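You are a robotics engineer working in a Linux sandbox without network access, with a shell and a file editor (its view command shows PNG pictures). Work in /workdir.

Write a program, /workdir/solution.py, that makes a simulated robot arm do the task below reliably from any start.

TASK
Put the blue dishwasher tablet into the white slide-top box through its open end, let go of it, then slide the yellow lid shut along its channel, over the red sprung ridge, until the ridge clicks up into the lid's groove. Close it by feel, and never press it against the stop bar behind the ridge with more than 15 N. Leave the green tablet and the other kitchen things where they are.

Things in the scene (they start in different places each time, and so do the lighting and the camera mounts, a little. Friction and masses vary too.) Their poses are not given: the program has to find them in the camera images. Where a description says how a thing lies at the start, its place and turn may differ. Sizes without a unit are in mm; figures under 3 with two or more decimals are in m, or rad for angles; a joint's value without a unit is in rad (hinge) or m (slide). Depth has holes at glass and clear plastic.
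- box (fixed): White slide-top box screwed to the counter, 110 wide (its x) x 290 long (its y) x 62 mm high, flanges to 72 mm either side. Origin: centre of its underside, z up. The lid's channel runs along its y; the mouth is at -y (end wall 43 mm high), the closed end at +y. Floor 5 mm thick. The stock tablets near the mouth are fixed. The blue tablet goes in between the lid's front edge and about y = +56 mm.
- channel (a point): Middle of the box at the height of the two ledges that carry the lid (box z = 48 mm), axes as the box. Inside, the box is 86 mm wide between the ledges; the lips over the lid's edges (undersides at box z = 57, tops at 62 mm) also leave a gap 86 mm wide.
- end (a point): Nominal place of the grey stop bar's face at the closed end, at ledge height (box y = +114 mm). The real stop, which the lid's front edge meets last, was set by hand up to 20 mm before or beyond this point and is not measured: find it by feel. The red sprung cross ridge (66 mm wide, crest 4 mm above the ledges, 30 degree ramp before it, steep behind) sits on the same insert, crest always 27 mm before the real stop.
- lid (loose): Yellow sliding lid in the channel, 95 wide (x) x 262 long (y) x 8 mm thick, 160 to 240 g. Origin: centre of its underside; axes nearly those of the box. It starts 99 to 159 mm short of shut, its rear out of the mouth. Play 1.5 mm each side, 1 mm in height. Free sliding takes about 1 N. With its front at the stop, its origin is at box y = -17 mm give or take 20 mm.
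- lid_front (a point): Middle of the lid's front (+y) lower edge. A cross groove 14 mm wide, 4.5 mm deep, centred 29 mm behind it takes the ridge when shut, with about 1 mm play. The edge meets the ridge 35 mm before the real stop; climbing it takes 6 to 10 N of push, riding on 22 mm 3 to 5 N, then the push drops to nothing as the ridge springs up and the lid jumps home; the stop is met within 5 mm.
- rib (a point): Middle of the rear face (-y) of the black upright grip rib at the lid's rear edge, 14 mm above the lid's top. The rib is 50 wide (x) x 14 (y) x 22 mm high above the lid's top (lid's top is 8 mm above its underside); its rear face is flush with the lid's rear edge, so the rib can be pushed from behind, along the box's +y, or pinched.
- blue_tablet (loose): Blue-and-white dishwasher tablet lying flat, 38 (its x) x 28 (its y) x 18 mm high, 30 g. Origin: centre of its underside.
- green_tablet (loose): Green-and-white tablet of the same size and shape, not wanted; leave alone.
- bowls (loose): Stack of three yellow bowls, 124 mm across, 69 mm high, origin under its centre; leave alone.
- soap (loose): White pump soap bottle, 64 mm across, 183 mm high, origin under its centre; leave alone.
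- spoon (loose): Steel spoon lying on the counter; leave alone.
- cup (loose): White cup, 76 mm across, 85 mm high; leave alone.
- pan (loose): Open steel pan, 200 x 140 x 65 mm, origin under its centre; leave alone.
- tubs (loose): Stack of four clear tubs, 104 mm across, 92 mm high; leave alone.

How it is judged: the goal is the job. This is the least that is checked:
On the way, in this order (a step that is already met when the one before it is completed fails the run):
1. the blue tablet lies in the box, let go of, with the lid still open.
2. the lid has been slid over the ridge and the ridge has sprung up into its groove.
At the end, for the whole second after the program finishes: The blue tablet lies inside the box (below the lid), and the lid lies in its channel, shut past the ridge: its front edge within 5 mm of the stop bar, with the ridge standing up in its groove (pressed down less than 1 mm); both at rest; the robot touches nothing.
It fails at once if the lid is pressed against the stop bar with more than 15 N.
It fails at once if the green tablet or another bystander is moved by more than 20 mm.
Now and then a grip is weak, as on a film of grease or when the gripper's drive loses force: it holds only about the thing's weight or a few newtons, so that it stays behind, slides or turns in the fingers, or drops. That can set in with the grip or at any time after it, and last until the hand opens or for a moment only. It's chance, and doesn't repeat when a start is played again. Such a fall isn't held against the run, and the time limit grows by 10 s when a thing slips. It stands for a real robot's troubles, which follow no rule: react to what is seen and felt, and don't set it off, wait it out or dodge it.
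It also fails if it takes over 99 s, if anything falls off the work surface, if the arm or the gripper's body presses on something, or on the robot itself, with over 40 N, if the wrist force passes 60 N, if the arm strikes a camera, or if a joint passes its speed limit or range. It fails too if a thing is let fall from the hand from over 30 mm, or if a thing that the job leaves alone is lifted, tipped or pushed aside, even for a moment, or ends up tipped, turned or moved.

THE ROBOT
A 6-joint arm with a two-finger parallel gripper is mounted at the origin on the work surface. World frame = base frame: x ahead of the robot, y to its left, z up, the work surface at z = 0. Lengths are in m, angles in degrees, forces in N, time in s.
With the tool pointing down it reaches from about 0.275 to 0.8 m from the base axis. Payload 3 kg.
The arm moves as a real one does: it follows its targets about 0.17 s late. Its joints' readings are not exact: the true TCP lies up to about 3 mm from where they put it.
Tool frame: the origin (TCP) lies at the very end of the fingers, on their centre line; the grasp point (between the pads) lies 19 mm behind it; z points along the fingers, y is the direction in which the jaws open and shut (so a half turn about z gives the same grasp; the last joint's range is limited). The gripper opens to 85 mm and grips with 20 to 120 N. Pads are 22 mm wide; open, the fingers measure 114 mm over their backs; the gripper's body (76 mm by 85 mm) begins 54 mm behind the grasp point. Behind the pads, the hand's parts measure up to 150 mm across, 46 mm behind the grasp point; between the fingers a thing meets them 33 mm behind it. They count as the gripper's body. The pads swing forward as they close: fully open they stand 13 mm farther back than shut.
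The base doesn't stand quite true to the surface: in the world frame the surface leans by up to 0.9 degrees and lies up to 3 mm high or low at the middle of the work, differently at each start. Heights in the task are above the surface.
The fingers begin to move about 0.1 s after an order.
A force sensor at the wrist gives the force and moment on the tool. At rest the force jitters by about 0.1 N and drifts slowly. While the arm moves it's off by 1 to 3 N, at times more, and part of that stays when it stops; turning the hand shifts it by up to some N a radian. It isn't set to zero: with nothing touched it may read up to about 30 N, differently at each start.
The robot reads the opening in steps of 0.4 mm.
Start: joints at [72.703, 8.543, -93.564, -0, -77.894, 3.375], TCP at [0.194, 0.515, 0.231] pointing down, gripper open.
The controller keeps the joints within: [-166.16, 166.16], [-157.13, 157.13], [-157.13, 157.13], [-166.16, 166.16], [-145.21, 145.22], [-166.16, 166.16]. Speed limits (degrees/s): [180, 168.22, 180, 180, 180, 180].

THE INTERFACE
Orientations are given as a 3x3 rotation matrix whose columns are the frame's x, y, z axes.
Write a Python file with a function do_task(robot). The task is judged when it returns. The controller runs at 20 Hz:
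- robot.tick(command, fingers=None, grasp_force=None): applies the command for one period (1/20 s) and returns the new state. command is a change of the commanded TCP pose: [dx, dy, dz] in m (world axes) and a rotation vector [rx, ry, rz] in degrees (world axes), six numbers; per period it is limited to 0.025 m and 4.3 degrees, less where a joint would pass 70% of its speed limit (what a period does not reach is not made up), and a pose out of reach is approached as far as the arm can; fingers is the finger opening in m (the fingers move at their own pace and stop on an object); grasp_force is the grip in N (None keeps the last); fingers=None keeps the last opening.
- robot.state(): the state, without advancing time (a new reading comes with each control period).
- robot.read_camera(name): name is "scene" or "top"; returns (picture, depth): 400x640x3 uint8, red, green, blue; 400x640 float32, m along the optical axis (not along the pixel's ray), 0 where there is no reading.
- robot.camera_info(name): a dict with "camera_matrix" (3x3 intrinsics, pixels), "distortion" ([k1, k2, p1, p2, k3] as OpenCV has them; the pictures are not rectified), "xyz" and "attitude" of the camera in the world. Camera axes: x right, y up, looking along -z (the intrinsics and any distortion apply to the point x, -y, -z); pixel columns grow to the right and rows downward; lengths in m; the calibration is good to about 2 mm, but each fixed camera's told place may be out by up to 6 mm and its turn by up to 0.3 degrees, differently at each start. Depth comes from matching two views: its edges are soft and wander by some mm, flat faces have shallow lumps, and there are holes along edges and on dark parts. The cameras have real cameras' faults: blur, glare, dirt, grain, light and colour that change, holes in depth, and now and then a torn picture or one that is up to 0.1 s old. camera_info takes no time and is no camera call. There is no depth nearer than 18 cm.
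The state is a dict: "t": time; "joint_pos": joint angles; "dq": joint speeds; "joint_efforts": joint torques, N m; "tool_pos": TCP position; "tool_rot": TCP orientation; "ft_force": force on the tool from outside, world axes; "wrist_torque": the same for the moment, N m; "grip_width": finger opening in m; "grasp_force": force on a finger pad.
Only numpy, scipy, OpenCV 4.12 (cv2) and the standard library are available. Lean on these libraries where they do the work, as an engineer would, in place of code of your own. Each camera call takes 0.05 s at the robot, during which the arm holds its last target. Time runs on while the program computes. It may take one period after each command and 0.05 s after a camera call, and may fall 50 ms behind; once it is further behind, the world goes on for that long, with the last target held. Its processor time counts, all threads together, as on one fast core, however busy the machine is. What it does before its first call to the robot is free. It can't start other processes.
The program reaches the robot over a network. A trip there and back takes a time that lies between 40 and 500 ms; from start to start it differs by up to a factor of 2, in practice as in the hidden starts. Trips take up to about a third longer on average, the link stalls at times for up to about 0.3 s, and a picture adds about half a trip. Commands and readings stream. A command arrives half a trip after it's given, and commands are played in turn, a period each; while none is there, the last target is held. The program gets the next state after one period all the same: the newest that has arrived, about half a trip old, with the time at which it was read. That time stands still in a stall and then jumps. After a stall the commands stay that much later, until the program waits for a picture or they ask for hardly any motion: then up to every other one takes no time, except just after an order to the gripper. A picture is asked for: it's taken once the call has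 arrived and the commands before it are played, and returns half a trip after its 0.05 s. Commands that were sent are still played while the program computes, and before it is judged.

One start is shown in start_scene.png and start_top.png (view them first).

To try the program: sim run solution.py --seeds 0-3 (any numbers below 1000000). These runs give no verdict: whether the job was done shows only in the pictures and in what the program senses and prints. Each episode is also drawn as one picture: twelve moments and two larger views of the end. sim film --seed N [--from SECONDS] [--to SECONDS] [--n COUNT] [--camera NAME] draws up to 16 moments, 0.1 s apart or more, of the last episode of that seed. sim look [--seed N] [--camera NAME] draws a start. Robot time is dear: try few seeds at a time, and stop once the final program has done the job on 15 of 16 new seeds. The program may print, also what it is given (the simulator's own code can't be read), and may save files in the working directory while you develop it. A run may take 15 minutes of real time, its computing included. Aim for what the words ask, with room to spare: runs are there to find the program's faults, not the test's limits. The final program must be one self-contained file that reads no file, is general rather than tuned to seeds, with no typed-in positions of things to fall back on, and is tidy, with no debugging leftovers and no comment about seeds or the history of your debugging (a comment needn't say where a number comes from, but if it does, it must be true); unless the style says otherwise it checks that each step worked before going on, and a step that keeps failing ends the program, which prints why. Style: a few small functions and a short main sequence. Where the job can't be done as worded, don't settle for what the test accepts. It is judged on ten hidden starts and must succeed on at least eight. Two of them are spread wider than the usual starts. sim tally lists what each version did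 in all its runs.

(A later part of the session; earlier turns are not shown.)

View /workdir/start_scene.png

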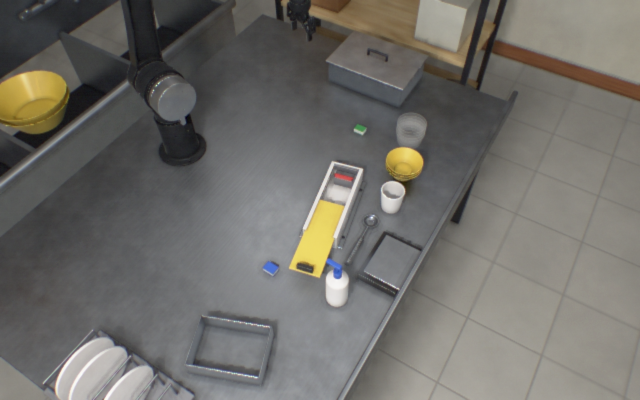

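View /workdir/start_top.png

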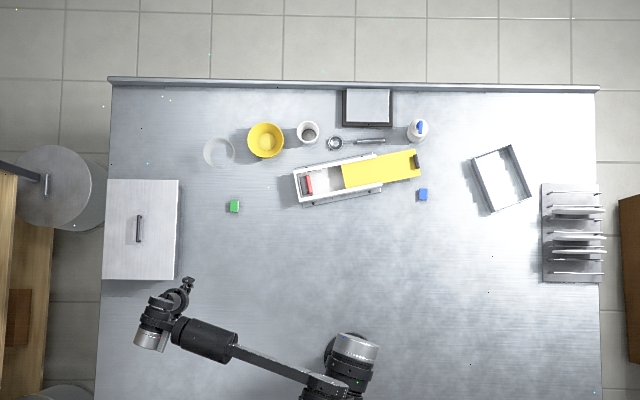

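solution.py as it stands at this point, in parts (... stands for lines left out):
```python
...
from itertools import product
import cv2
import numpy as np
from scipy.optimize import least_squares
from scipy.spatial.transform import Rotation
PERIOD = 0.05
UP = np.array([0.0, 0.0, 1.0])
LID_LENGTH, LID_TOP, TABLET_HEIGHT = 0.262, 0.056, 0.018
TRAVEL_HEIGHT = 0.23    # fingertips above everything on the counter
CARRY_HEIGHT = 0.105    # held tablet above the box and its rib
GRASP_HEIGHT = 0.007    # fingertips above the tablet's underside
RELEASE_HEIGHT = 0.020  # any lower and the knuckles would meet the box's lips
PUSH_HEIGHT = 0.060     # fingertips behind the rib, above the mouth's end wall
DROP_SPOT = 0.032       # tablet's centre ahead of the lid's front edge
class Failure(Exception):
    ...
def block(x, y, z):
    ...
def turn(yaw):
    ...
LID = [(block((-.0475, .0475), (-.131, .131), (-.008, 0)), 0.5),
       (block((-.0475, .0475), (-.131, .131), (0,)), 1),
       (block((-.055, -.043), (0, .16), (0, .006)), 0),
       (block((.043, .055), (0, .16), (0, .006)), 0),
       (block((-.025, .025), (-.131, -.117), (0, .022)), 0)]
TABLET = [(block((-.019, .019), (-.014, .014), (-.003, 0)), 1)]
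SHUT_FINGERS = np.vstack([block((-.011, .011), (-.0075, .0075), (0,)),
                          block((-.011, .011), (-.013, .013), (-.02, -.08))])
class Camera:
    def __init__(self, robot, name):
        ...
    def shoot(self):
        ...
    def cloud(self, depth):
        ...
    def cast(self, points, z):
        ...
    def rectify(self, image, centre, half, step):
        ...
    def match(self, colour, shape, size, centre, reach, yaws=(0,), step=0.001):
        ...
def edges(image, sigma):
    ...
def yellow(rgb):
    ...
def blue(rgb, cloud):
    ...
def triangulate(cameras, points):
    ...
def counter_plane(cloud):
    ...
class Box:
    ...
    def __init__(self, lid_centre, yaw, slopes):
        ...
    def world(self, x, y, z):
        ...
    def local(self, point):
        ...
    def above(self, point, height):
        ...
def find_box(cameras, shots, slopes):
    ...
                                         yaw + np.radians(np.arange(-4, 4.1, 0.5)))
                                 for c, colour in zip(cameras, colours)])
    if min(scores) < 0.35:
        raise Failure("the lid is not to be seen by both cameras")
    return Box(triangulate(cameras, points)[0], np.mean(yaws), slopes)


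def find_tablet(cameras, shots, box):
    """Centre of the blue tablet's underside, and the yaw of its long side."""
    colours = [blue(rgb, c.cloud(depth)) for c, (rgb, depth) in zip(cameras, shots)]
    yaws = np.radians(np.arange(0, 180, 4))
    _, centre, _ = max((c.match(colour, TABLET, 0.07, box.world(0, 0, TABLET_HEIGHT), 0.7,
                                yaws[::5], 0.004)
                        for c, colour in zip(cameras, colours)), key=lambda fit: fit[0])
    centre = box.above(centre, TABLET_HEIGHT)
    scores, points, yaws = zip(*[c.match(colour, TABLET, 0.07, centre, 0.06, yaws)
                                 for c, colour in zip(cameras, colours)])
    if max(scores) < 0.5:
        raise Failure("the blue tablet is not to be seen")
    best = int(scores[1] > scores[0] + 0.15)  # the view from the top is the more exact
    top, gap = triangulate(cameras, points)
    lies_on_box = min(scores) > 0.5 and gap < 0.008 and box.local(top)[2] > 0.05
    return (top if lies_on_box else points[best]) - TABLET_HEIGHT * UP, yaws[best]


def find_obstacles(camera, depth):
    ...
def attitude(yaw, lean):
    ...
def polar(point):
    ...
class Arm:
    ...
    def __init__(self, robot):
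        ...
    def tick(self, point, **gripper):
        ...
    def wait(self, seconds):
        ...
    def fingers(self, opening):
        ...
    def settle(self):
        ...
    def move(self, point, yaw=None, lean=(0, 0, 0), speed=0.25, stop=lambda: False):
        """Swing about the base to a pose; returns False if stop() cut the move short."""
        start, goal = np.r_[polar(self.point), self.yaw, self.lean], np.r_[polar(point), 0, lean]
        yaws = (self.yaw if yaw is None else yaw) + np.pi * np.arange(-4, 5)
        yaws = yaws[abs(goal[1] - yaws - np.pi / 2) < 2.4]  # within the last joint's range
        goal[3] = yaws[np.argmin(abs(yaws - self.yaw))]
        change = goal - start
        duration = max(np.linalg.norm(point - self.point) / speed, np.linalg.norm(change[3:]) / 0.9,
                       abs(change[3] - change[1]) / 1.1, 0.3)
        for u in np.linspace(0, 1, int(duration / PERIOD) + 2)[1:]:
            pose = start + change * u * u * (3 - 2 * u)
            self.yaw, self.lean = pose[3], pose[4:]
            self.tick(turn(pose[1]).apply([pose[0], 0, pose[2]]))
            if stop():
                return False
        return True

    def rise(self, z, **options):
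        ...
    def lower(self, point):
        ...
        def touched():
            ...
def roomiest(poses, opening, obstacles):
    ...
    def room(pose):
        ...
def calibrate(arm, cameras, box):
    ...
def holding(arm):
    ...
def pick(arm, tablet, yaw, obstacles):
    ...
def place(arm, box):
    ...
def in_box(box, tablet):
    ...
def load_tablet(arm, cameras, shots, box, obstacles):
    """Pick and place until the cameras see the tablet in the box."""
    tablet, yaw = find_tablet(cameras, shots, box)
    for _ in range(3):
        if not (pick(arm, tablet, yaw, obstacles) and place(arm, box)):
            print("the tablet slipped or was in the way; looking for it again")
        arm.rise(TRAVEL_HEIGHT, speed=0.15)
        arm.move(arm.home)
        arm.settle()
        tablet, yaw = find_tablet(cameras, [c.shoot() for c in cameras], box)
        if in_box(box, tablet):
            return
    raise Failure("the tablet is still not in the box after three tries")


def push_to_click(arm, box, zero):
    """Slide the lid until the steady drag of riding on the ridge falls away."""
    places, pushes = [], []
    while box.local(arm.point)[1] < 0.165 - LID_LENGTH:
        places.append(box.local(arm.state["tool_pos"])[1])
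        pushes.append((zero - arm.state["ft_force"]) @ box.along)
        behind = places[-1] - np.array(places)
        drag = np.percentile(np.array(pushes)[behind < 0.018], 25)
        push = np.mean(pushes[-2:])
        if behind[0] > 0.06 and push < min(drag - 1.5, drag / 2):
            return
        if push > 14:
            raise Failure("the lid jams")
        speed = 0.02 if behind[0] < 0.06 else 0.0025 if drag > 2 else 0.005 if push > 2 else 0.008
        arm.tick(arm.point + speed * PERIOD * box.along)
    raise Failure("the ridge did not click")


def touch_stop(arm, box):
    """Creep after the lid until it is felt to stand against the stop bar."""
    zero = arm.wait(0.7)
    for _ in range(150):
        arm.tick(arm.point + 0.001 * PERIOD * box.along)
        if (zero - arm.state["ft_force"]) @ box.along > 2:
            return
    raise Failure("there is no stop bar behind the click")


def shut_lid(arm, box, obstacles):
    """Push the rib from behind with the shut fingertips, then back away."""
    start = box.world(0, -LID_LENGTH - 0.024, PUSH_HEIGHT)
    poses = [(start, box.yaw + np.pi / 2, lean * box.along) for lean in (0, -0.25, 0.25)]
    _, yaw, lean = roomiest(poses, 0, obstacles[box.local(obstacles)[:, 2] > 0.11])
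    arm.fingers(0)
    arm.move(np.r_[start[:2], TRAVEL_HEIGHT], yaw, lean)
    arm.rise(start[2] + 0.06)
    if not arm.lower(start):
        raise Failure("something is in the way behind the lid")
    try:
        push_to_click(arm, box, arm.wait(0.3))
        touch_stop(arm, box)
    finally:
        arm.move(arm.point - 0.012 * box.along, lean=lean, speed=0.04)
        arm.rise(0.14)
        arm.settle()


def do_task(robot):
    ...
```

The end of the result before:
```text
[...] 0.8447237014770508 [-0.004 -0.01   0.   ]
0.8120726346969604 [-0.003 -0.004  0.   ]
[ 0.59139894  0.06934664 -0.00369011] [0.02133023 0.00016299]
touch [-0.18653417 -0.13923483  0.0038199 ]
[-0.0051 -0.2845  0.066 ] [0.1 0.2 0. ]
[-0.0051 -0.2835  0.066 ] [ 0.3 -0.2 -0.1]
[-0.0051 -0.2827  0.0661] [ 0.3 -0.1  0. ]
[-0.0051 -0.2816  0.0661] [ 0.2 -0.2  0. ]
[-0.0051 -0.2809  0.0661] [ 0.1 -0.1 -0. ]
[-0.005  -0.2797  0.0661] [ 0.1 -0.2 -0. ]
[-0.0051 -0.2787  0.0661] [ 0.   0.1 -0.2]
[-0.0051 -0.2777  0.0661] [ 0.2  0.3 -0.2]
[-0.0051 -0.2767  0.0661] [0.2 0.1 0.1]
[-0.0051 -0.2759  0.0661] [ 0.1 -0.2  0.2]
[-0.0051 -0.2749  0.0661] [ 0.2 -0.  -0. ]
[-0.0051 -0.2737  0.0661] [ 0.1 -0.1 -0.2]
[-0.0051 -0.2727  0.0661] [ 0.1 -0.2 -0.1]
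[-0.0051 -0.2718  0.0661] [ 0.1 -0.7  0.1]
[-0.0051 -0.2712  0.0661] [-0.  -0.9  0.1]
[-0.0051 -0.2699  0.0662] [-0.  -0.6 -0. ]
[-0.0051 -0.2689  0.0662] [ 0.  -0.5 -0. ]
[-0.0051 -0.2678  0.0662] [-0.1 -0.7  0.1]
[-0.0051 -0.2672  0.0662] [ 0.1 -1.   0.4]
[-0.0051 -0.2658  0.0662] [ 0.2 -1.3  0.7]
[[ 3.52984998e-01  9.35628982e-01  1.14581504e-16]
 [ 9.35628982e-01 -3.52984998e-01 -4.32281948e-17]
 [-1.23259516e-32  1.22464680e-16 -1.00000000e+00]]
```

```bash
cd /workdir; cat > tail.py <<'E'

import pickle
TOUCH=False
G={'log':[],'tag':'','shots':[]}
def _wrap(name):
    f=globals()[name]
    def g(*a,**k):
        old=G['tag'];G['tag']=name;t=G['r'].state()['t']
        try: r=f(*a,**k)
        finally: G['tag']=old
        G.setdefault(name,[]).append(r if name!='roomiest' else None)
        if name=='find_box': s='origin %s yaw %.1f'%((r.origin*1e3).round(1),np.degrees(r.yaw))
        elif name=='find_tablet': s='%s local %s yaw %.0f'%((r[0]*1e3).round(0),(a[2].local(r[0])*1e3).round(1),np.degrees(r[1]))
        elif name=='roomiest': s='choice %d'%[p is r for p in a[0]].index(True)
        elif name in('push_to_click','touch_stop'): s='y %.1f'%(a[1].local(a[0].state['tool_pos'])[1]*1e3)
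        else: s='%s w %.1f gf %.1f'%(r,G['r'].state()['grip_width']*1e3,G['r'].state()['grasp_force'])
        print('%5.1f-%5.1f %s %s'%(t,G['r'].state()['t'],name,s));return r
    globals()[name]=g
for n in 'find_box find_tablet roomiest calibrate pick place push_to_click touch_stop'.split(): _wrap(n)
_m=Camera.match
def _match(s,colour,shape,size,centre,*a,**k):
    r=_m(s,colour,shape,size,centre,*a,**k)
    if G['tag']=='calibrate': print('   cal',s.name,round(r[0],2),((r[1]-centre)[:2]*1e3).round(0))
    if G['tag']=='find_tablet' and len(a)<3: print('   tab',s.name,round(r[0],2),(r[1]*1e3).round(0))
    return r
Camera.match=_match
_s=Camera.shoot
def _shoot(s):
    r=_s(s);G['shots'].append((s.name,G['r'].state(),r[0].astype('u1'),r[1].astype('f2')));return r
Camera.shoot=_shoot
_t=Arm.tick
def _tick(s,p,**k):
    _t(s,p,**k);G['arm']=s;G['log'].append((G['tag'],p,s.state))
Arm.tick=_tick
_do=do_task
def do_task(robot):
    G['r']=robot
    _do(robot)
    L=G['log'];box=G['find_box'][-1];arm=G['arm']
    for tag in('pick','place','push_to_click'):
        F=np.array([l[2]['ft_force'] for l in L if l[0]==tag])
        if len(F):print('   force',tag,abs(F-F[0]).max(0).round(1))
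    i=[k for k,l in enumerate(L) if l[0]=='touch_stop']
    if i:
        F=np.array([l[2]['ft_force']@box.along for l in L[i[0]:]]);print('   stop force %.1f'%(F[12]-F.min()))
    print('   joints',np.array([l[2]['joint_pos'] for l in L]).min(0).round(0),np.array([l[2]['joint_pos'] for l in L]).max(0).round(0))
    if TOUCH:
        for p in (G['find_tablet'][0][0],box.world(-.13,.03,0)):
            arm.move(np.r_[arm.point[:2],.15],speed=.3);arm.move(box.above(p,.15),speed=.35);arm.move(box.above(p,.007));arm.settle();z=arm.wait(.2)
            for i in range(200):
                arm.tick(arm.point-UP*.00007)
                if (arm.state['ft_force']-z)[2]>1.5:break
            print('   TOUCH error %.1f'%(box.local(arm.state['tool_pos'])[2]*1e3))
        arm.rise(.1)
    k='data/run_%d.pkl'%int(abs(robot.camera_info('top')['xyz'][0])*1e6);print(k)
    pickle.dump(dict(log=L,shots=G['shots'],info={n:robot.camera_info(n) for n in('top','scene')},box=(box.origin,box.rotation.as_matrix())),open(k,'wb'))
E
cat solution.py tail.py | sed 's/^TOUCH=False/TOUCH=True/' > dev.py; sim run dev.py --seeds 0-1
```

```text
seed 0: stopped at 79.38 s: the program stopped with an error, or used up its computing time (79.38 s, 0.94 s of it while the program computed)
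  peaks (forces smoothed over 0.04 s; joint_speed as a share of its limit): {'wrist_N': 10.38, 'joint_speed': 0.28}
  printed:
    Traceback (most recent call last):
      File "/workdir/dev.py", line 485, in do_task
        arm.move(np.r_[arm.point[:2],.15],speed=.3);arm.move(box.above(p,.15),speed=.35);arm.move(box.above(p,.007));arm.settle();z=arm.wait(.2)
                                                                                                                     ~~~~~~~~~~^^
      File "/workdir/dev.py", line 241, in settle
        raise Failure("the arm does not reach its target")
    program.Failure: the arm does not reach its target
      2.0-  2.3 find_box origin [624.1 161.5  18.1] yaw 343.5
       cal top 0.88 [5. 6.]
       cal scene 0.78 [-7. 11.]
       cal top 0.89 [0. 0.]
       cal scene 0.75 [ 1. -1.]
      2.3- 11.5 calibrate None w 0.0 gf 0.0
     11.5- 11.8 find_box origin [623.1 157.7   5.6] yaw 343.5
       tab top 0.91 [ 535. -244.   20.]
       tab scene 0.88 [ 535. -246.   20.]
     11.8- 11.9 find_tablet [ 535. -244.    2.] local [  29.9 -410.6    0. ] yaw 164
     11.9- 11.9 roomiest choice 0
     11.9- 20.2 pick True w 27.6 gf 13.1
     20.2- 28.1 place True w 36.6 gf 0.0
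       tab top 0.77 [635. 186.  24.]
       tab scene 0.54 [635. 205.  24.]
     34.5- 34.6 find_tablet [635. 186.   6.] local [ 3.4 31.  -0. ] yaw 76
     34.6- 34.6 roomiest choice 0
     41.7- 59.6 push_to_click y -139.9
     59.6- 64.6 touch_stop y -135.7
    the tablet is in the box and the lid is shut
       force pick [ 3.8  1.6 11.3]
       force place [2.9 1.7 1.3]
       force push_to_click [4.3 9.3 0.9]
       stop force 7.1
       joints [ -21.    8. -102.  -31.  -99.  -54.] [ 73.  41. -72.   0. -55.  22.]
       TOUCH error 1.3
seed 1: stopped at 66.93 s: the program stopped with an error, or used up its computing time (66.93 s, 0.99 s of it while the program computed)
  peaks (forces smoothed over 0.04 s; joint_speed as a share of its limit): {'wrist_N': 8.55, 'joint_speed': 0.3}
  printed:
    Traceback (most recent call last):
      File "/workdir/dev.py", line 485, in do_task
        arm.move(np.r_[arm.point[:2],.15],speed=.3);arm.move(box.above(p,.15),speed=.35);arm.move(box.above(p,.007));arm.settle();z=arm.wait(.2)
                                                                                                                     ~~~~~~~~~~^^
      File "/workdir/dev.py", line 241, in settle
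        raise Failure("the arm does not reach its target")
    program.Failure: the arm does not reach its target
      1.5-  1.8 find_box origin [502.7 157.3 -20.2] yaw 15.8
       cal top 0.83 [-8. 18.]
       cal scene 0.84 [1. 1.]
       cal top 0.83 [1. 0.]
       cal scene 0.79 [1. 1.]
      1.8-  9.7 calibrate None w 0.0 gf 0.0
      9.7- 10.0 find_box origin [508.8 140.2   0.7] yaw 15.8
       tab top 0.91 [ 429. -499.   18.]
       tab scene 0.91 [ 428. -498.   18.]
     10.0- 10.1 find_tablet [ 429. -499.    0.] local [-250.3 -593.4    0. ] yaw 36
     10.1- 10.2 roomiest choice 0
     10.1- 18.5 pick True w 27.3 gf 26.7
     18.5- 26.9 place True w 36.3 gf 0.2
       tab top 0.91 [502. 168.  19.]
       tab scene 0.59 [501. 181.  19.]
     32.2- 32.4 find_tablet [502. 168.   1.] local [ 1.1 28.8  0. ] yaw 108
     32.4- 32.4 roomiest choice 0
     39.6- 55.1 push_to_click y -161.9
     55.1- 60.1 touch_stop y -157.7
    the tablet is in the box and the lid is shut
       force pick [1.4 2.3 7.5]
       force place [2.7 2.1 1.2]
       force push_to_click [1.4 8.9 1.1]
       stop force 3.7
       joints [ -46.   -6. -123.  -45.  -83.  -83.] [ 73.  37. -77.   0. -54.   3.]
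seed 0 drawn, picture: /workdir/pics/film_27_0.png
seed 1 drawn, picture: /workdir/pics/film_27_1.png
2 run
```

View /workdir/pics/film_27_0.png

```bash
cd /workdir; sed -i 's/speed=.3)/speed=.25)/; s/speed=.35)/speed=.25)/' tail.py
python3 - <<'E'
s=open('solution.py').read()
s=s.replace("""        duration = max(np.linalg.norm(point - self.point) / speed, np.linalg.norm(change[3:]) / 0.9,
""","""        length = np.linalg.norm(change[:3] * [1, max(start[0], goal[0]), 1])
        duration = max(length / speed, np.linalg.norm(change[3:]) / 0.9,
""")
open('solution.py','w').write(s)
E
cat solution.py tail.py | sed 's/^TOUCH=False/TOUCH=True/' > dev.py; sim run dev.py --seeds 15,23,9,20
```

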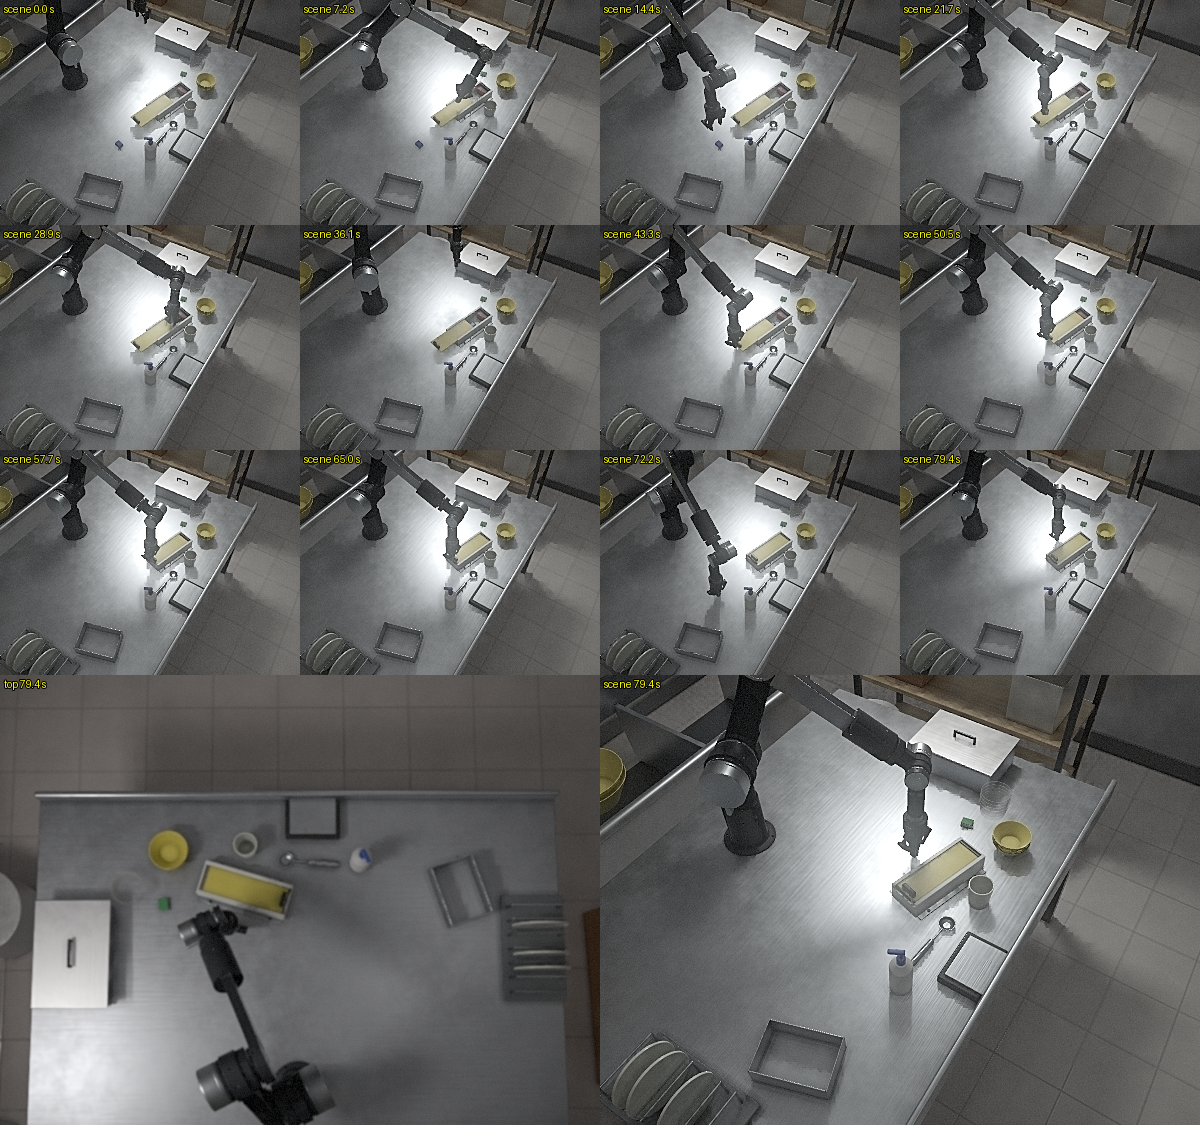

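```text
seed 15: ran (82.03 s, 0.86 s of it while the program computed)
  peaks (forces smoothed over 0.04 s; joint_speed as a share of its limit): {'wrist_N': 11.78, 'joint_speed': 0.39}
  printed:
      1.9-  2.1 find_box origin [507.5  65.7 -11.2] yaw 344.8
       cal top 0.89 [-4.  9.]
       cal scene 0.81 [2. 4.]
       cal top 0.86 [0. 0.]
       cal scene 0.86 [0. 1.]
      2.1- 11.7 calibrate None w 0.0 gf 0.0
     11.7- 11.9 find_box origin [510.1  56.2  -3. ] yaw 344.8
       tab top 0.91 [433. 303.  19.]
       tab scene 0.89 [434. 305.  19.]
     11.9- 12.1 find_tablet [433. 303.   1.] local [-139.2  217.8    0. ] yaw 40
     12.1- 12.1 roomiest choice 0
     12.1- 20.0 pick True w 27.3 gf 25.9
     20.0- 26.3 place True w 36.3 gf 1.0
       tab top 0.9 [516.  86.  15.]
       tab scene 0.67 [519.  96.  15.]
     32.6- 32.8 find_tablet [516.  86.  -3.] local [-2.1 30.2  0. ] yaw 76
     32.8- 32.8 roomiest choice 0
     40.8- 58.5 push_to_click y -145.5
     58.5- 63.2 touch_stop y -141.2
    the tablet is in the box and the lid is shut
       force pick [ 2.   1.3 11.9]
       force place [1.8 1.8 1.4]
       force push_to_click [2.5 8.2 2.4]
       stop force 4.2
       joints [ -23.   -4. -121.  -35.  -90.  -62.] [ 73.  25. -89.   0. -52.   9.]
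       TOUCH error 2.0
       TOUCH error 2.2
    data/run_234553.pkl
seed 23: ran (86.46 s, 1.01 s of it while the program computed)
  peaks (forces smoothed over 0.04 s; joint_speed as a share of its limit): {'wrist_N': 9.8, 'joint_speed': 0.35}
  printed:
      2.0-  2.2 find_box origin [612.7  50.4  10.4] yaw 346.7
       cal top 0.88 [ 0. -3.]
       cal scene 0.79 [0. 3.]
       cal top 0.88 [0. 0.]
       cal scene 0.85 [-1.  2.]
      2.2- 12.1 calibrate None w 0.0 gf 0.0
     12.1- 12.4 find_box origin [612.1  51.5   2.2] yaw 346.7
       tab top 0.86 [ 426. -481.   22.]
       tab scene 0.93 [ 425. -478.   22.]
     12.4- 12.5 find_tablet [ 426. -481.    4.] local [ -59.  -561.4    0. ] yaw 164
     12.5- 12.6 roomiest choice 0
     12.5- 20.9 pick True w 27.3 gf 26.2
     20.9- 29.7 place True w 36.3 gf 0.7
       tab top 0.91 [621.  81.  20.]
       tab scene 0.58 [624.  90.  20.]
     37.1- 37.3 find_tablet [621.  81.   2.] local [ 2.  30.4  0. ] yaw 72
     37.3- 37.3 roomiest choice 0
     45.5- 62.4 push_to_click y -151.9
     62.4- 67.0 touch_stop y -147.7
    the tablet is in the box and the lid is shut
       force pick [1.6 1.8 8.2]
       force place [2.5 1.7 1.9]
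       force push_to_click [2.1 9.4 2.9]
       stop force 5.2
       joints [ -46.    8. -107.  -36.  -93.  -53.] [ 73.  35. -78.   0. -58. 119.]
       TOUCH error 4.2
       TOUCH error 2.1
    data/run_243045.pkl
seed 9: ran (87.64 s, 0.93 s of it while the program computed)
  peaks (forces smoothed over 0.04 s; joint_speed as a share of its limit): {'wrist_N': 10.27, 'joint_speed': 0.29}
  printed:
      1.5-  1.8 find_box origin [604.8 110.   15.1] yaw 9.8
       cal top 0.76 [7. 3.]
       cal scene 0.8 [-4.  8.]
       cal top 0.79 [-1.  1.]
       cal scene 0.83 [0. 2.]
      1.8- 10.3 calibrate None w 0.0 gf 0.0
     10.3- 10.6 find_box origin [602.2 107.    1.6] yaw 9.8
       tab top 0.9 [ 378. -467.   22.]
       tab scene 0.93 [ 379. -469.   22.]
     10.6- 10.7 find_tablet [ 378. -467.    4.] local [-317.8 -527.8    0. ] yaw 124
     10.7- 10.7 roomiest choice 0
     10.7- 20.0 pick True w 27.3 gf 23.4
     20.0- 28.8 place True w 36.3 gf 0.0
       tab top 0.89 [603. 138.  19.]
       tab scene 0.47 [593. 162.  19.]
     35.7- 35.8 find_tablet [603. 138.   1.] local [ 6.4 30.4  0. ] yaw 100
     35.8- 35.8 roomiest choice 0
     44.2- 60.0 push_to_click y -161.3
     60.0- 64.9 touch_stop y -157.1
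    the tablet is in the box and the lid is shut
       force pick [ 1.6  2.9 10.5]
       force place [1.6 1.5 1.5]
       force push_to_click [1.5 8.4 1.5]
       stop force 3.4
       joints [ -48.    7. -110.  -43.  -87.  -65.] [ 73.  35. -70.   0. -56.  98.]
       TOUCH error 2.0
       TOUCH error -0.6
    data/run_271178.pkl
seed 20: ran (83.24 s, 1.0 s of it while the program computed)
  peaks (forces smoothed over 0.04 s; joint_speed as a share of its limit): {'wrist_N': 45.63, 'joint_speed': 0.39}
  printed:
      1.8-  2.0 find_box origin [468.7  46.   -4.4] yaw 1.0
       cal top 0.84 [-4. -8.]
       cal scene 0.89 [ 5. -3.]
       cal top 0.84 [ 0. -1.]
       cal scene 0.9 [0. 1.]
      2.0- 11.3 calibrate None w 0.0 gf 0.0
     11.3- 11.5 find_box origin [468.4  51.3  -3.2] yaw 1.0
       tab top 0.91 [610. 359.  13.]
       tab scene 0.89 [610. 360.  13.]
     11.5- 11.7 find_tablet [610. 359.  -5.] local [147.2 305.7   0. ] yaw 96
     11.7- 11.8 roomiest choice 1
     11.7- 20.4 pick True w 37.3 gf 25.1
     20.4- 28.0 place True w 46.0 gf 27.7
       tab top 0.91 [468.  80.  14.]
       tab scene 0.54 [464.  98.  14.]
     34.1- 34.1 find_tablet [468.  80.  -4.] local [ 0.3 29.2  0. ] yaw 172
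     34.1- 34.1 roomiest choice 0
     42.2- 62.1 push_to_click y -127.1
     62.1- 66.8 touch_stop y -122.7
    the tablet is in the box and the lid is shut
       force pick [2.  1.2 7.3]
       force place [19.5  1.9 50.5]
       force push_to_click [0.8 8.  2. ]
       stop force 4.6
       joints [ -23.  -14. -131.  -43.  -86.  -77.] [ 73.  44. -65.   0. -51.  27.]
       TOUCH error 5.7
       TOUCH error 4.3
    data/run_243088.pkl
seed 9 drawn, picture: /workdir/pics/film_31_9.png
seed 15 drawn, picture: /workdir/pics/film_31_15.png
seed 20 drawn, picture: /workdir/pics/film_31_20.png
seed 23 drawn, picture: /workdir/pics/film_31_23.png
4 run
```

```bash
cd /workdir; python3 - <<'E'
import pickle,numpy as np
D=pickle.load(open('data/run_243088.pkl','rb'));o,R=D['box']
L=D['log'];i=max(k for k,l in enumerate(L) if l[0]=='place')
f0=L[i-70][2]['ft_force']
for t,p,s in L[i-50:i+20:2]:print(t,s['t'],((p-o)@R*1e3).round(1),((s['tool_pos']-o)@R*1e3).round(1),(s['ft_force']-f0).round(1),round(s['grip_width']*1e3,1),round(s['grasp_force'],1))
D=pickle.load(open('data/run_234553.pkl','rb'));o,R=D['box']
L=D['log'];i=max(k for k,l in enumerate(L) if l[0]=='pick')
f0=L[i-70][2]['ft_force']
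for t,p,s in L[i-60:i:2]:print(t,s['t'],((p-o)@R*1e3).round(1),((s['tool_pos']-o)@R*1e3).round(1),(s['ft_force']-f0).round(1),round(s['grip_width']*1e3,1),round(s['grasp_force'],1))
E
sim film --seed 20 --from 25 --to 29 --n 6
```

```text
place 25.5167 [ 0.1 31.8 33.8] [ 0.5 32.1 40.1] [ 0.3 -0.1  0.3] 37.3 25.1
place 25.625 [ 0.1 31.9 31.7] [ 0.5 32.1 38.8] [ 0.4 -0.2  0.1] 37.3 25.1
place 25.7167 [ 0.1 31.9 29.4] [ 0.4 32.1 37.3] [ 0.2 -0.4  0.2] 37.3 25.1
place 25.8167 [ 0.1 31.9 27.3] [ 0.3 32.1 35.3] [ 0.4 -0.4  0.2] 37.3 25.1
place 25.9167 [ 0.  31.9 25.2] [ 0.2 32.1 33.2] [ 0.1 -0.3  0.5] 37.3 25.1
place 26.025 [ 0.  32.  23.3] [ 0.2 32.2 30.8] [ 0.5 -0.2  0.3] 37.3 25.1
place 26.1167 [ 0.  32.  21.8] [ 0.2 32.2 28.8] [ 0.  -0.3 -0. ] 37.3 25.1
place 26.2167 [ 0.  32.  20.7] [ 0.1 32.2 26.7] [ 0.  -0.3  0.2] 37.3 25.1
place 26.325 [ 0.  32.  20.1] [ 0.1 32.2 24.6] [ 0.5 -0.3  0.3] 37.3 25.1
place 26.4167 [-0. 32. 20.] [ 0.1 32.2 23.1] [ 0.3 -0.3  0.2] 37.3 25.1
place 26.5167 [-0. 32. 20.] [ 0.2 32.3 22. ] [-2.3 -0.9 10.7] 37.3 30.5
place 26.6083 [-0. 32. 20.] [ 0.3 32.3 21.8] [-5.2 -1.3 18.9] 37.3 35.1
place 26.7167 [-0. 32. 20.] [ 0.3 32.3 21.8] [-6.4 -1.5 21.1] 37.3 36.7
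place 26.825 [-0. 32. 20.] [ 0.3 32.3 21.7] [-7.  -1.6 21.8] 37.3 37.3
place 26.925 [ 0.  32.  20.4] [ 0.3 32.3 21.7] [-7.  -1.6 21.9] 37.3 37.4
place 27.0083 [ 0.  32.  22.4] [ 0.3 32.3 21.7] [-7.1 -1.6 21.9] 37.3 37.4
place 27.1167 [ 0.  32.  24.4] [ 0.3 32.3 21.7] [-7.2 -1.6 22. ] 37.3 37.5
place 27.225 [ 0.  31.9 24.7] [ 0.4 32.3 21.7] [-7.1 -1.6 21.9] 37.3 37.5
place 27.3167 [ 0.  31.9 24.7] [ 0.3 32.3 21.7] [-7.  -1.6 21.9] 37.3 37.5
place 27.425 [ 0.  31.9 24.7] [ 0.3 32.3 21.7] [-7.1 -1.7 22. ] 37.3 37.5
place 27.5083 [ 0.  31.9 24.7] [-0.8 32.1 22. ] [-11.5   2.   50.2] 44.2 38.3
place 27.625 [ 0.  31.9 24.7] [-0.8 32.  22.4] [-7.8  0.  36.3] 46.0 27.7
place 27.725 [ 0.  31.9 24.7] [-0.8 32.  22.4] [-7.9  0.1 36.2] 46.0 27.7
place 27.8083 [ 0.  31.9 24.7] [-0.8 32.  22.4] [-7.8 -0.1 36.2] 46.0 27.7
place 27.925 [ 0.  31.9 24.7] [-0.8 32.  22.4] [-7.8 -0.  36.1] 46.0 27.7
place 28.0167 [ 0.  31.9 24.7] [-0.8 32.  22.4] [-7.7  0.1 36.3] 46.0 27.7
 28.1167 [ 0.1 31.9 27.8] [-0.8 32.  22.4] [-7.8  0.1 36.2] 46.0 27.7
 28.2083 [ 0.1 31.8 36.3] [-0.8 32.  22.4] [-7.7  0.  36.2] 46.0 27.7
 28.325 [ 0.3 31.7 49.4] [-0.8 32.  22.4] [-7.7  0.  36.1] 46.0 27.6
 28.425 [ 0.4 31.5 66.1] [-1.  32.  23.4] [0.9 0.4 0.5] 46.3 0.4
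 28.5167 [ 0.6 31.3 85.6] [-2.7 31.5 27.2] [ 0.2 -0.2 -0.5] 46.3 0.0
 28.6167 [  0.8  31.  106.9] [-5.2 30.8 37.7] [ 0.4 -0.6 -0.2] 46.3 0.0
 28.725 [  1.   30.8 129.1] [-3.1 31.1 56.3] [ 0.9 -0.2  1.9] 46.3 0.0
 28.825 [  1.2  30.5 151.4] [-2.  31.1 75.1] [-0.3  0.3  0. ] 46.3 0.0
 28.9167 [  1.4  30.3 172.7] [-1.7 30.9 93.6] [-0.   0.1 -0.6] 46.3 0.0
pick 16.975 [-139.2  217.9   11.2] [-139.5  218.6   19.5] [ 0.1 -0.5  0.6] 46.0 0.0
pick 17.0833 [-139.2  217.9    9.5] [-139.5  218.5   17.1] [ 0.2  0.  -0. ] 46.0 0.0
pick 17.1833 [-139.2  217.9    8.2] [-139.6  218.4   14.9] [ 0.2  0.3 -0.2] 46.0 0.0
pick 17.275 [-139.2  217.9    7.3] [-139.5  218.4   13. ] [-0.2  0.  -0.3] 46.0 0.0
pick 17.375 [-139.2  217.9    7. ] [-139.5  218.4   11.2] [-0.1 -0.3  0.2] 46.0 0.0
pick 17.475 [-139.2  217.9    7. ] [-139.5  218.4    9.6] [ 0.2 -0.4 -0.1] 46.0 0.0
pick 17.5833 [-139.2  217.9    7. ] [-139.5  218.3    8.4] [ 0.4 -0.2 -0. ] 46.0 0.0
pick 17.6833 [-139.2  217.9    7. ] [-139.5  218.3    7.8] [0.2 0.1 0. ] 46.0 0.0
pick 17.775 [-139.2  217.9    7. ] [-139.5  218.4    7.6] [0.3 0.1 0.1] 46.0 0.0
pick 17.875 [-139.2  217.9    7. ] [-139.5  218.4    7.6] [0.2 0.1 0.1] 46.0 0.0
pick 17.975 [-139.2  217.9    7. ] [-139.5  218.4    7.6] [0.1 0.  0. ] 46.0 0.0
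pick 18.0833 [-139.2  217.9    7. ] [-139.5  218.4    7.6] [0.2 0.  0.2] 46.0 0.0
pick 18.175 [-139.2  217.9    7. ] [-139.5  218.4    7.6] [ 0.2 -0.   0.1] 46.0 0.0
pick 18.2667 [-139.2  217.9    7. ] [-139.5  218.4    7.6] [ 0.2 -0.  -0. ] 34.1 0.0
pick 18.3667 [-139.2  217.9    7. ] [-139.4  218.5    7.7] [-0.6 -0.1 11.7] 27.3 27.2
pick 18.4833 [-139.2  217.9    7. ] [-139.4  218.5    7.7] [-0.5  0.1 11.9] 27.3 27.2
pick 18.575 [-139.2  217.9    7. ] [-139.4  218.5    7.7] [-0.5  0.  11.9] 27.3 27.2
pick 18.6833 [-139.2  217.9    7. ] [-139.4  218.5    7.7] [-0.5  0.2 11.9] 27.3 27.2
pick 18.7833 [-139.2  217.9    7. ] [-139.4  218.5    7.7] [-0.6  0.1 11.8] 27.3 27.2
pick 18.875 [-139.2  217.9    7. ] [-139.4  218.5    7.7] [-0.5  0.1 11.8] 27.3 27.2
pick 18.975 [-139.2  217.9    7. ] [-139.4  218.5    7.7] [-0.5 -0.1 11.8] 27.3 27.2
pick 19.075 [-139.2  217.9    7. ] [-139.4  218.5    7.7] [-0.6  0.  11.9] 27.3 27.2
pick 19.1833 [-139.2  217.9    8. ] [-139.4  218.5    7.7] [-0.5  0.1 11.9] 27.3 27.2
pick 19.2833 [-139.2  218.    15. ] [-139.4  218.5    7.7] [-0.6  0.  11.8] 27.3 27.2
pick 19.375 [-139.3  218.2   27.3] [-139.4  218.5    7.7] [-0.6  0.1 11.8] 27.3 27.2
pick 19.475 [-139.3  218.4   43. ] [-139.4  218.5    7.7] [-0.5  0.2 11.9] 27.3 27.2
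pick 19.575 [-139.3  218.7   60. ] [-139.6  218.2    8. ] [-0.4 -0.1 -1.9] 27.3 25.9
pick 19.6667 [-139.4  218.9   76.6] [-141.4  215.9   13.2] [ 0.1 -0.2 -0.7] 27.3 25.9
pick 19.7833 [-139.4  219.1   90.8] [-142.8  214.3   29. ] [-0.6 -0.1 -0.5] 27.3 25.9
pick 19.8833 [-139.4  219.3  100.7] [-141.5  216.4   47.6] [-0.8  0.3 -0.6] 27.3 25.9
picture: /workdir/pics/part_0_20.png
```

```bash
cd /workdir; python3 - <<'E'
import pickle,numpy as np
np.set_printoptions(linewidth=200,suppress=True)
D=pickle.load(open('data/run_243088.pkl','rb'));o,R=D['box']
L=D['log'];i=max(k for k,l in enumerate(L) if l[0]=='place')
f0=L[i-70][2]['ft_force']
for t,p,s in L[i-36:i+10]:print(s['t'],((p-o)@R*1e3).round(1)[2],((s['tool_pos']-o)@R*1e3).round(2)[2],(s['ft_force']-f0).round(1),round(s['grip_width']*1e3,1),s['joint_pos'].round(2),s['joint_efforts'].round(1))
for k in range(i,len(L)-1):
    if np.allclose(L[k][1],L[k-8][1]) and not np.allclose(L[k][1],L[k+1][1]):print(L[k][2]['t'],((L[k][2]['tool_pos']-L[k][1])*1e3).round(1))
print('after touches')
D=pickle.load(open('data/ex1.pkl','rb'));L=D['log']
i=max(k for k,l in enumerate(L) if l[0]=='table')
for t,p,s in L[i-1:i+14]:print(s['t'],round(p[2]*1e3,1),round(s['tool_pos'][2]*1e3,1),s['ft_force'].round(1))
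i=max(k for k,l in enumerate(L) if l[0]=='push')
for t,p,s in L[i-1:i+18]:print(s['t'],round(p[1]*1e3,1),round(s['tool_pos'][1]*1e3,1),s['ft_force'].round(1))
E
```

View /workdir/pics/part_0_20.png

```text
26.2167 20.7 26.7 [ 0.  -0.3  0.2] 37.3 [  14.01   11.71 -116.25    0.08  -52.03  -77.04] [-11.3  -0.5   5.3   1.8   2.3  -0.5]
26.2667 20.3 25.7 [ 0.1 -0.2  0.4] 37.3 [  14.01   11.81 -116.27    0.08  -51.9   -77.04] [-11.3  -0.7   5.2   1.8   2.3  -0.5]
26.325 20.1 24.59 [ 0.5 -0.3  0.3] 37.3 [  14.01   11.93 -116.29    0.08  -51.77  -77.04] [-11.3  -0.9   5.3   1.7   2.3  -0.5]
26.375 20.0 23.74 [ 0.4 -0.4  0.3] 37.3 [  14.01   12.02 -116.31    0.08  -51.66  -77.04] [-11.3  -1.1   5.3   1.7   2.2  -0.5]
26.4167 20.0 23.1 [ 0.3 -0.3  0.2] 37.3 [  14.01   12.09 -116.32    0.08  -51.58  -77.04] [-11.3  -1.3   5.2   1.7   2.2  -0.5]
26.4667 20.0 22.39 [ 0.2 -0.   0.4] 37.3 [  14.01   12.16 -116.34    0.08  -51.5   -77.04] [-11.3  -1.6   5.2   1.6   2.2  -0.4]
26.5167 20.0 21.98 [-2.3 -0.9 10.7] 37.3 [  14.01   12.21 -116.33    0.08  -51.43  -77.04] [-11.3   0.4   4.5   1.6   2.3  -0.5]
26.5583 20.0 21.84 [-4.2 -1.  16.9] 37.3 [  14.01   12.23 -116.33    0.08  -51.41  -77.04] [-11.3   3.9   4.3   1.7   2.8  -0.4]
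26.6083 20.0 21.79 [-5.2 -1.3 18.9] 37.3 [  14.01   12.24 -116.33    0.08  -51.4   -77.04] [-11.3   6.3   4.1   1.6   3.   -0.4]
26.675 20.0 21.77 [-6.1 -1.4 20.4] 37.3 [  14.01   12.24 -116.33    0.08  -51.4   -77.04] [-11.3   6.9   4.    1.7   3.3  -0.4]
26.7167 20.0 21.76 [-6.4 -1.5 21.1] 37.3 [  14.01   12.24 -116.33    0.08  -51.39  -77.04] [-11.2   7.2   3.9   1.7   3.3  -0.4]
26.7667 20.0 21.73 [-6.7 -1.6 21.6] 37.3 [  14.01   12.25 -116.33    0.08  -51.39  -77.04] [-11.3   7.3   3.9   1.7   3.4  -0.4]
26.825 20.0 21.73 [-7.  -1.6 21.8] 37.3 [  14.01   12.25 -116.33    0.08  -51.39  -77.04] [-11.2   7.5   3.9   1.7   3.4  -0.4]
26.875 20.0 21.74 [-7.  -1.6 21.9] 37.3 [  14.01   12.25 -116.33    0.08  -51.38  -77.04] [-11.3   7.5   3.9   1.7   3.4  -0.4]
26.925 20.4 21.74 [-7.  -1.6 21.9] 37.3 [  14.01   12.25 -116.33    0.08  -51.38  -77.04] [-11.2   7.5   3.9   1.7   3.5  -0.4]
26.9667 21.2 21.73 [-7.1 -1.6 22. ] 37.3 [  14.01   12.25 -116.33    0.08  -51.38  -77.04] [-11.3   7.6   3.9   1.7   3.5  -0.5]
27.0083 22.4 21.73 [-7.1 -1.6 21.9] 37.3 [  14.01   12.25 -116.33    0.08  -51.38  -77.04] [-11.3   7.5   3.9   1.6   3.5  -0.4]
27.075 23.5 21.72 [-7.1 -1.6 22. ] 37.3 [  14.01   12.25 -116.33    0.08  -51.38  -77.04] [-11.3   7.6   3.9   1.6   3.4  -0.4]
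27.1167 24.4 21.73 [-7.2 -1.6 22. ] 37.3 [  14.01   12.25 -116.33    0.08  -51.39  -77.04] [-11.3   7.    3.9   1.7   3.4  -0.5]
27.1667 24.7 21.72 [-7.2 -1.7 21.9] 37.3 [  14.01   12.25 -116.33    0.08  -51.39  -77.04] [-11.2   4.3   4.1   1.7   3.2  -0.5]
27.225 24.7 21.74 [-7.1 -1.6 21.9] 37.3 [  14.01   12.25 -116.33    0.08  -51.38  -77.04] [-11.2  -2.5   4.6   1.7   2.5  -0.5]
27.2583 24.7 21.71 [-7.  -1.7 22. ] 37.3 [  14.01   12.25 -116.33    0.08  -51.39  -77.04] [-11.2  -7.6   5.    1.7   1.9  -0.4]
27.3167 24.7 21.72 [-7.  -1.6 21.9] 37.3 [  14.01   12.25 -116.33    0.08  -51.39  -77.04] [-11.3 -17.4   5.9   1.7   0.7  -0.5]
27.3667 24.7 21.72 [-7.1 -1.6 22. ] 37.3 [  14.01   12.25 -116.33    0.08  -51.38  -77.04] [-11.3 -24.4   6.6   1.7  -0.3  -0.5]
27.425 24.7 21.74 [-7.1 -1.7 22. ] 37.3 [  14.01   12.24 -116.33    0.08  -51.39  -77.04] [-11.2 -29.1   7.    1.6  -1.3  -0.4]
27.4667 24.7 21.66 [-19.4  -0.6  26.1] 38.8 [  14.02   12.25 -116.34    0.09  -51.43  -77.04] [-11.2 -30.7   7.2   1.7  -0.9  -0.4]
27.5083 24.7 21.97 [-11.5   2.   50.2] 44.2 [  14.02   12.23 -116.32    0.08  -51.63  -77.04] [-11.3 -29.    7.4   1.7   1.6  -0.4]
27.575 24.7 22.36 [-8.   0.4 39.6] 46.0 [  14.01   12.18 -116.32    0.08  -51.67  -77.04] [-11.3 -24.    7.5   1.6   0.6  -0.5]
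27.625 24.7 22.41 [-7.8  0.  36.3] 46.0 [  14.01   12.17 -116.32    0.08  -51.67  -77.04] [-11.3 -26.9   7.5   1.7   0.5  -0.5]
27.6667 24.7 22.4 [-7.8 -0.  36.3] 46.0 [  14.02   12.17 -116.32    0.08  -51.67  -77.04] [-11.3 -27.    7.5   1.6   0.5  -0.4]
27.725 24.7 22.43 [-7.9  0.1 36.2] 46.0 [  14.01   12.17 -116.32    0.08  -51.67  -77.04] [-11.2 -27.1   7.5   1.7   0.4  -0.4]
27.7667 24.7 22.41 [-7.9 -0.  36.2] 46.0 [  14.02   12.17 -116.32    0.08  -51.67  -77.04] [-11.2 -27.1   7.5   1.6   0.4  -0.4]
27.8083 24.7 22.44 [-7.8 -0.1 36.2] 46.0 [  14.02   12.17 -116.32    0.08  -51.67  -77.04] [-11.2 -27.1   7.5   1.6   0.4  -0.4]
27.875 24.7 22.41 [-7.9  0.  36.2] 46.0 [  14.01   12.17 -116.32    0.08  -51.67  -77.04] [-11.3 -27.1   7.5   1.6   0.4  -0.5]
27.925 24.7 22.43 [-7.8 -0.  36.1] 46.0 [  14.02   12.17 -116.32    0.08  -51.67  -77.04] [-11.3 -27.1   7.5   1.7   0.4  -0.5]
27.9667 24.7 22.41 [-7.7  0.2 36.3] 46.0 [  14.01   12.17 -116.32    0.08  -51.67  -77.04] [-11.3 -27.1   7.5   1.6   0.4  -0.5]
28.0167 24.7 22.42 [-7.7  0.1 36.3] 46.0 [  14.01   12.17 -116.32    0.08  -51.67  -77.04] [-11.3 -27.1   7.6   1.7   0.3  -0.5]
28.0667 25.5 22.41 [-7.8 -0.  36.3] 46.0 [  14.02   12.17 -116.32    0.08  -51.67  -77.04] [-11.2 -27.1   7.5   1.6   0.4  -0.5]
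28.1167 27.8 22.42 [-7.8  0.1 36.2] 46.0 [  14.01   12.17 -116.32    0.08  -51.67  -77.04] [-11.3 -27.2   7.5   1.7   0.3  -0.4]
28.1667 31.4 22.41 [-7.8 -0.  36.2] 46.0 [  14.01   12.17 -116.32    0.08  -51.67  -77.04] [-11.3 -27.2   7.5   1.7   0.4  -0.5]
28.2083 36.3 22.42 [-7.7  0.  36.2] 46.0 [  14.02   12.17 -116.32    0.08  -51.67  -77.04] [-11.3 -27.1   7.5   1.7   0.4  -0.4]
28.275 42.3 22.4 [-7.8 -0.1 36.1] 46.0 [  14.02   12.17 -116.32    0.08  -51.67  -77.04] [-11.2 -28.9   7.7   1.7   0.2  -0.4]
28.325 49.4 22.42 [-7.7  0.  36.1] 46.0 [  14.02   12.17 -116.32    0.08  -51.67  -77.04] [-11.3 -35.4   8.3   1.6  -0.4  -0.4]
28.375 57.4 22.67 [-5.   0.2 22.6] 46.0 [  14.01   12.13 -116.33    0.08  -51.69  -77.04] [-11.3 -41.2   9.8   1.6  -1.5  -0.4]
28.425 66.1 23.38 [0.9 0.4 0.5] 46.3 [  14.01   12.04 -116.34    0.08  -51.78  -77.04] [-11.2 -53.3  12.4   1.6  -3.   -0.5]
28.475 75.6 24.89 [ 0.8 -0.  -0.7] 46.3 [  14.01   11.86 -116.34    0.08  -52.05  -77.04] [-11.2 -63.8  16.6   1.6  -3.7  -0.5]
28.0167 [-0.8  0.  -2.3]
34.1083 [0.2 0.2 0.6]
39.6417 [0.1 0.1 0.7]
42.225 [0.2 0.5 0.6]
62.8417 [0.1 0.2 0.6]
68.3917 [-0.2  0.5 -0.2]
72.4833 [-0.4  1.7  1.2]
78.5833 [0.2 0.1 0.7]
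after touches
29.9333 -5.5 -3.7 [-1.9  1.7 26.7]
29.9833 -5.5 -3.7 [-2.   1.6 26.6]
30.025 -4.1 -3.7 [-2.1  1.6 26.7]
30.0833 -0.2 -3.7 [-2.   1.7 26.6]
30.125 6.0 -3.7 [-2.1  1.6 26.7]
30.175 14.1 -3.7 [-2.   1.7 26.7]
30.2333 23.8 -3.7 [-2.   1.6 26.7]
30.2833 34.8 -3.7 [-2.   1.6 26.9]
30.3333 46.8 -3.7 [-2.1  1.6 26.7]
30.3833 59.3 -3.5 [ 3.7 -0.3  0.4]
30.425 72.2 -2.1 [ 3.1 -0.8 -0.6]
30.4833 85.2 2.5 [ 2.2 -0.7 -1.7]
30.5167 97.7 6.6 [ 2.4  0.  -1.2]
30.575 109.7 15.5 [ 2.6 -1.  -0.8]
30.6333 120.7 26.8 [ 2.6 -1.   0.1]
61.9333 -78.8 -81.1 [  1.3 -13.8   0.6]
61.975 -78.8 -81.0 [  1.3 -13.6   0.6]
62.0333 -79.2 -81.0 [  1.3 -13.6   0.6]
62.0833 -80.3 -81.1 [  1.3 -13.6   0.5]
62.1333 -81.9 -81.1 [  1.3 -13.7   0.5]
62.1833 -84.0 -81.1 [  1.3 -13.8   0.5]
62.2333 -86.3 -81.1 [  1.3 -13.8   0.5]
62.2833 -88.8 -81.1 [  1.3 -13.7   0.5]
62.3333 -91.3 -81.0 [  1.4 -13.7   0.4]
62.3833 -93.6 -81.1 [  1.4 -13.8   0.6]
62.4333 -95.7 -81.1 [  1.4 -13.8   0.6]
62.4833 -97.3 -81.1 [  1.3 -13.7   0.5]
62.5333 -98.4 -81.1 [  1.5 -12.8   0.4]
62.575 -98.8 -81.4 [ 1.8 -6.1 -0.2]
62.6333 -98.8 -82.3 [ 2.2  0.3 -0.1]
62.6833 -98.8 -83.9 [2.6 0.4 0.1]
62.7333 -98.8 -86.2 [2.5 0.4 0.2]
62.775 -98.8 -88.4 [2.6 0.1 0.3]
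62.8167 -98.8 -90.6 [ 2.9 -0.   0.6]
```

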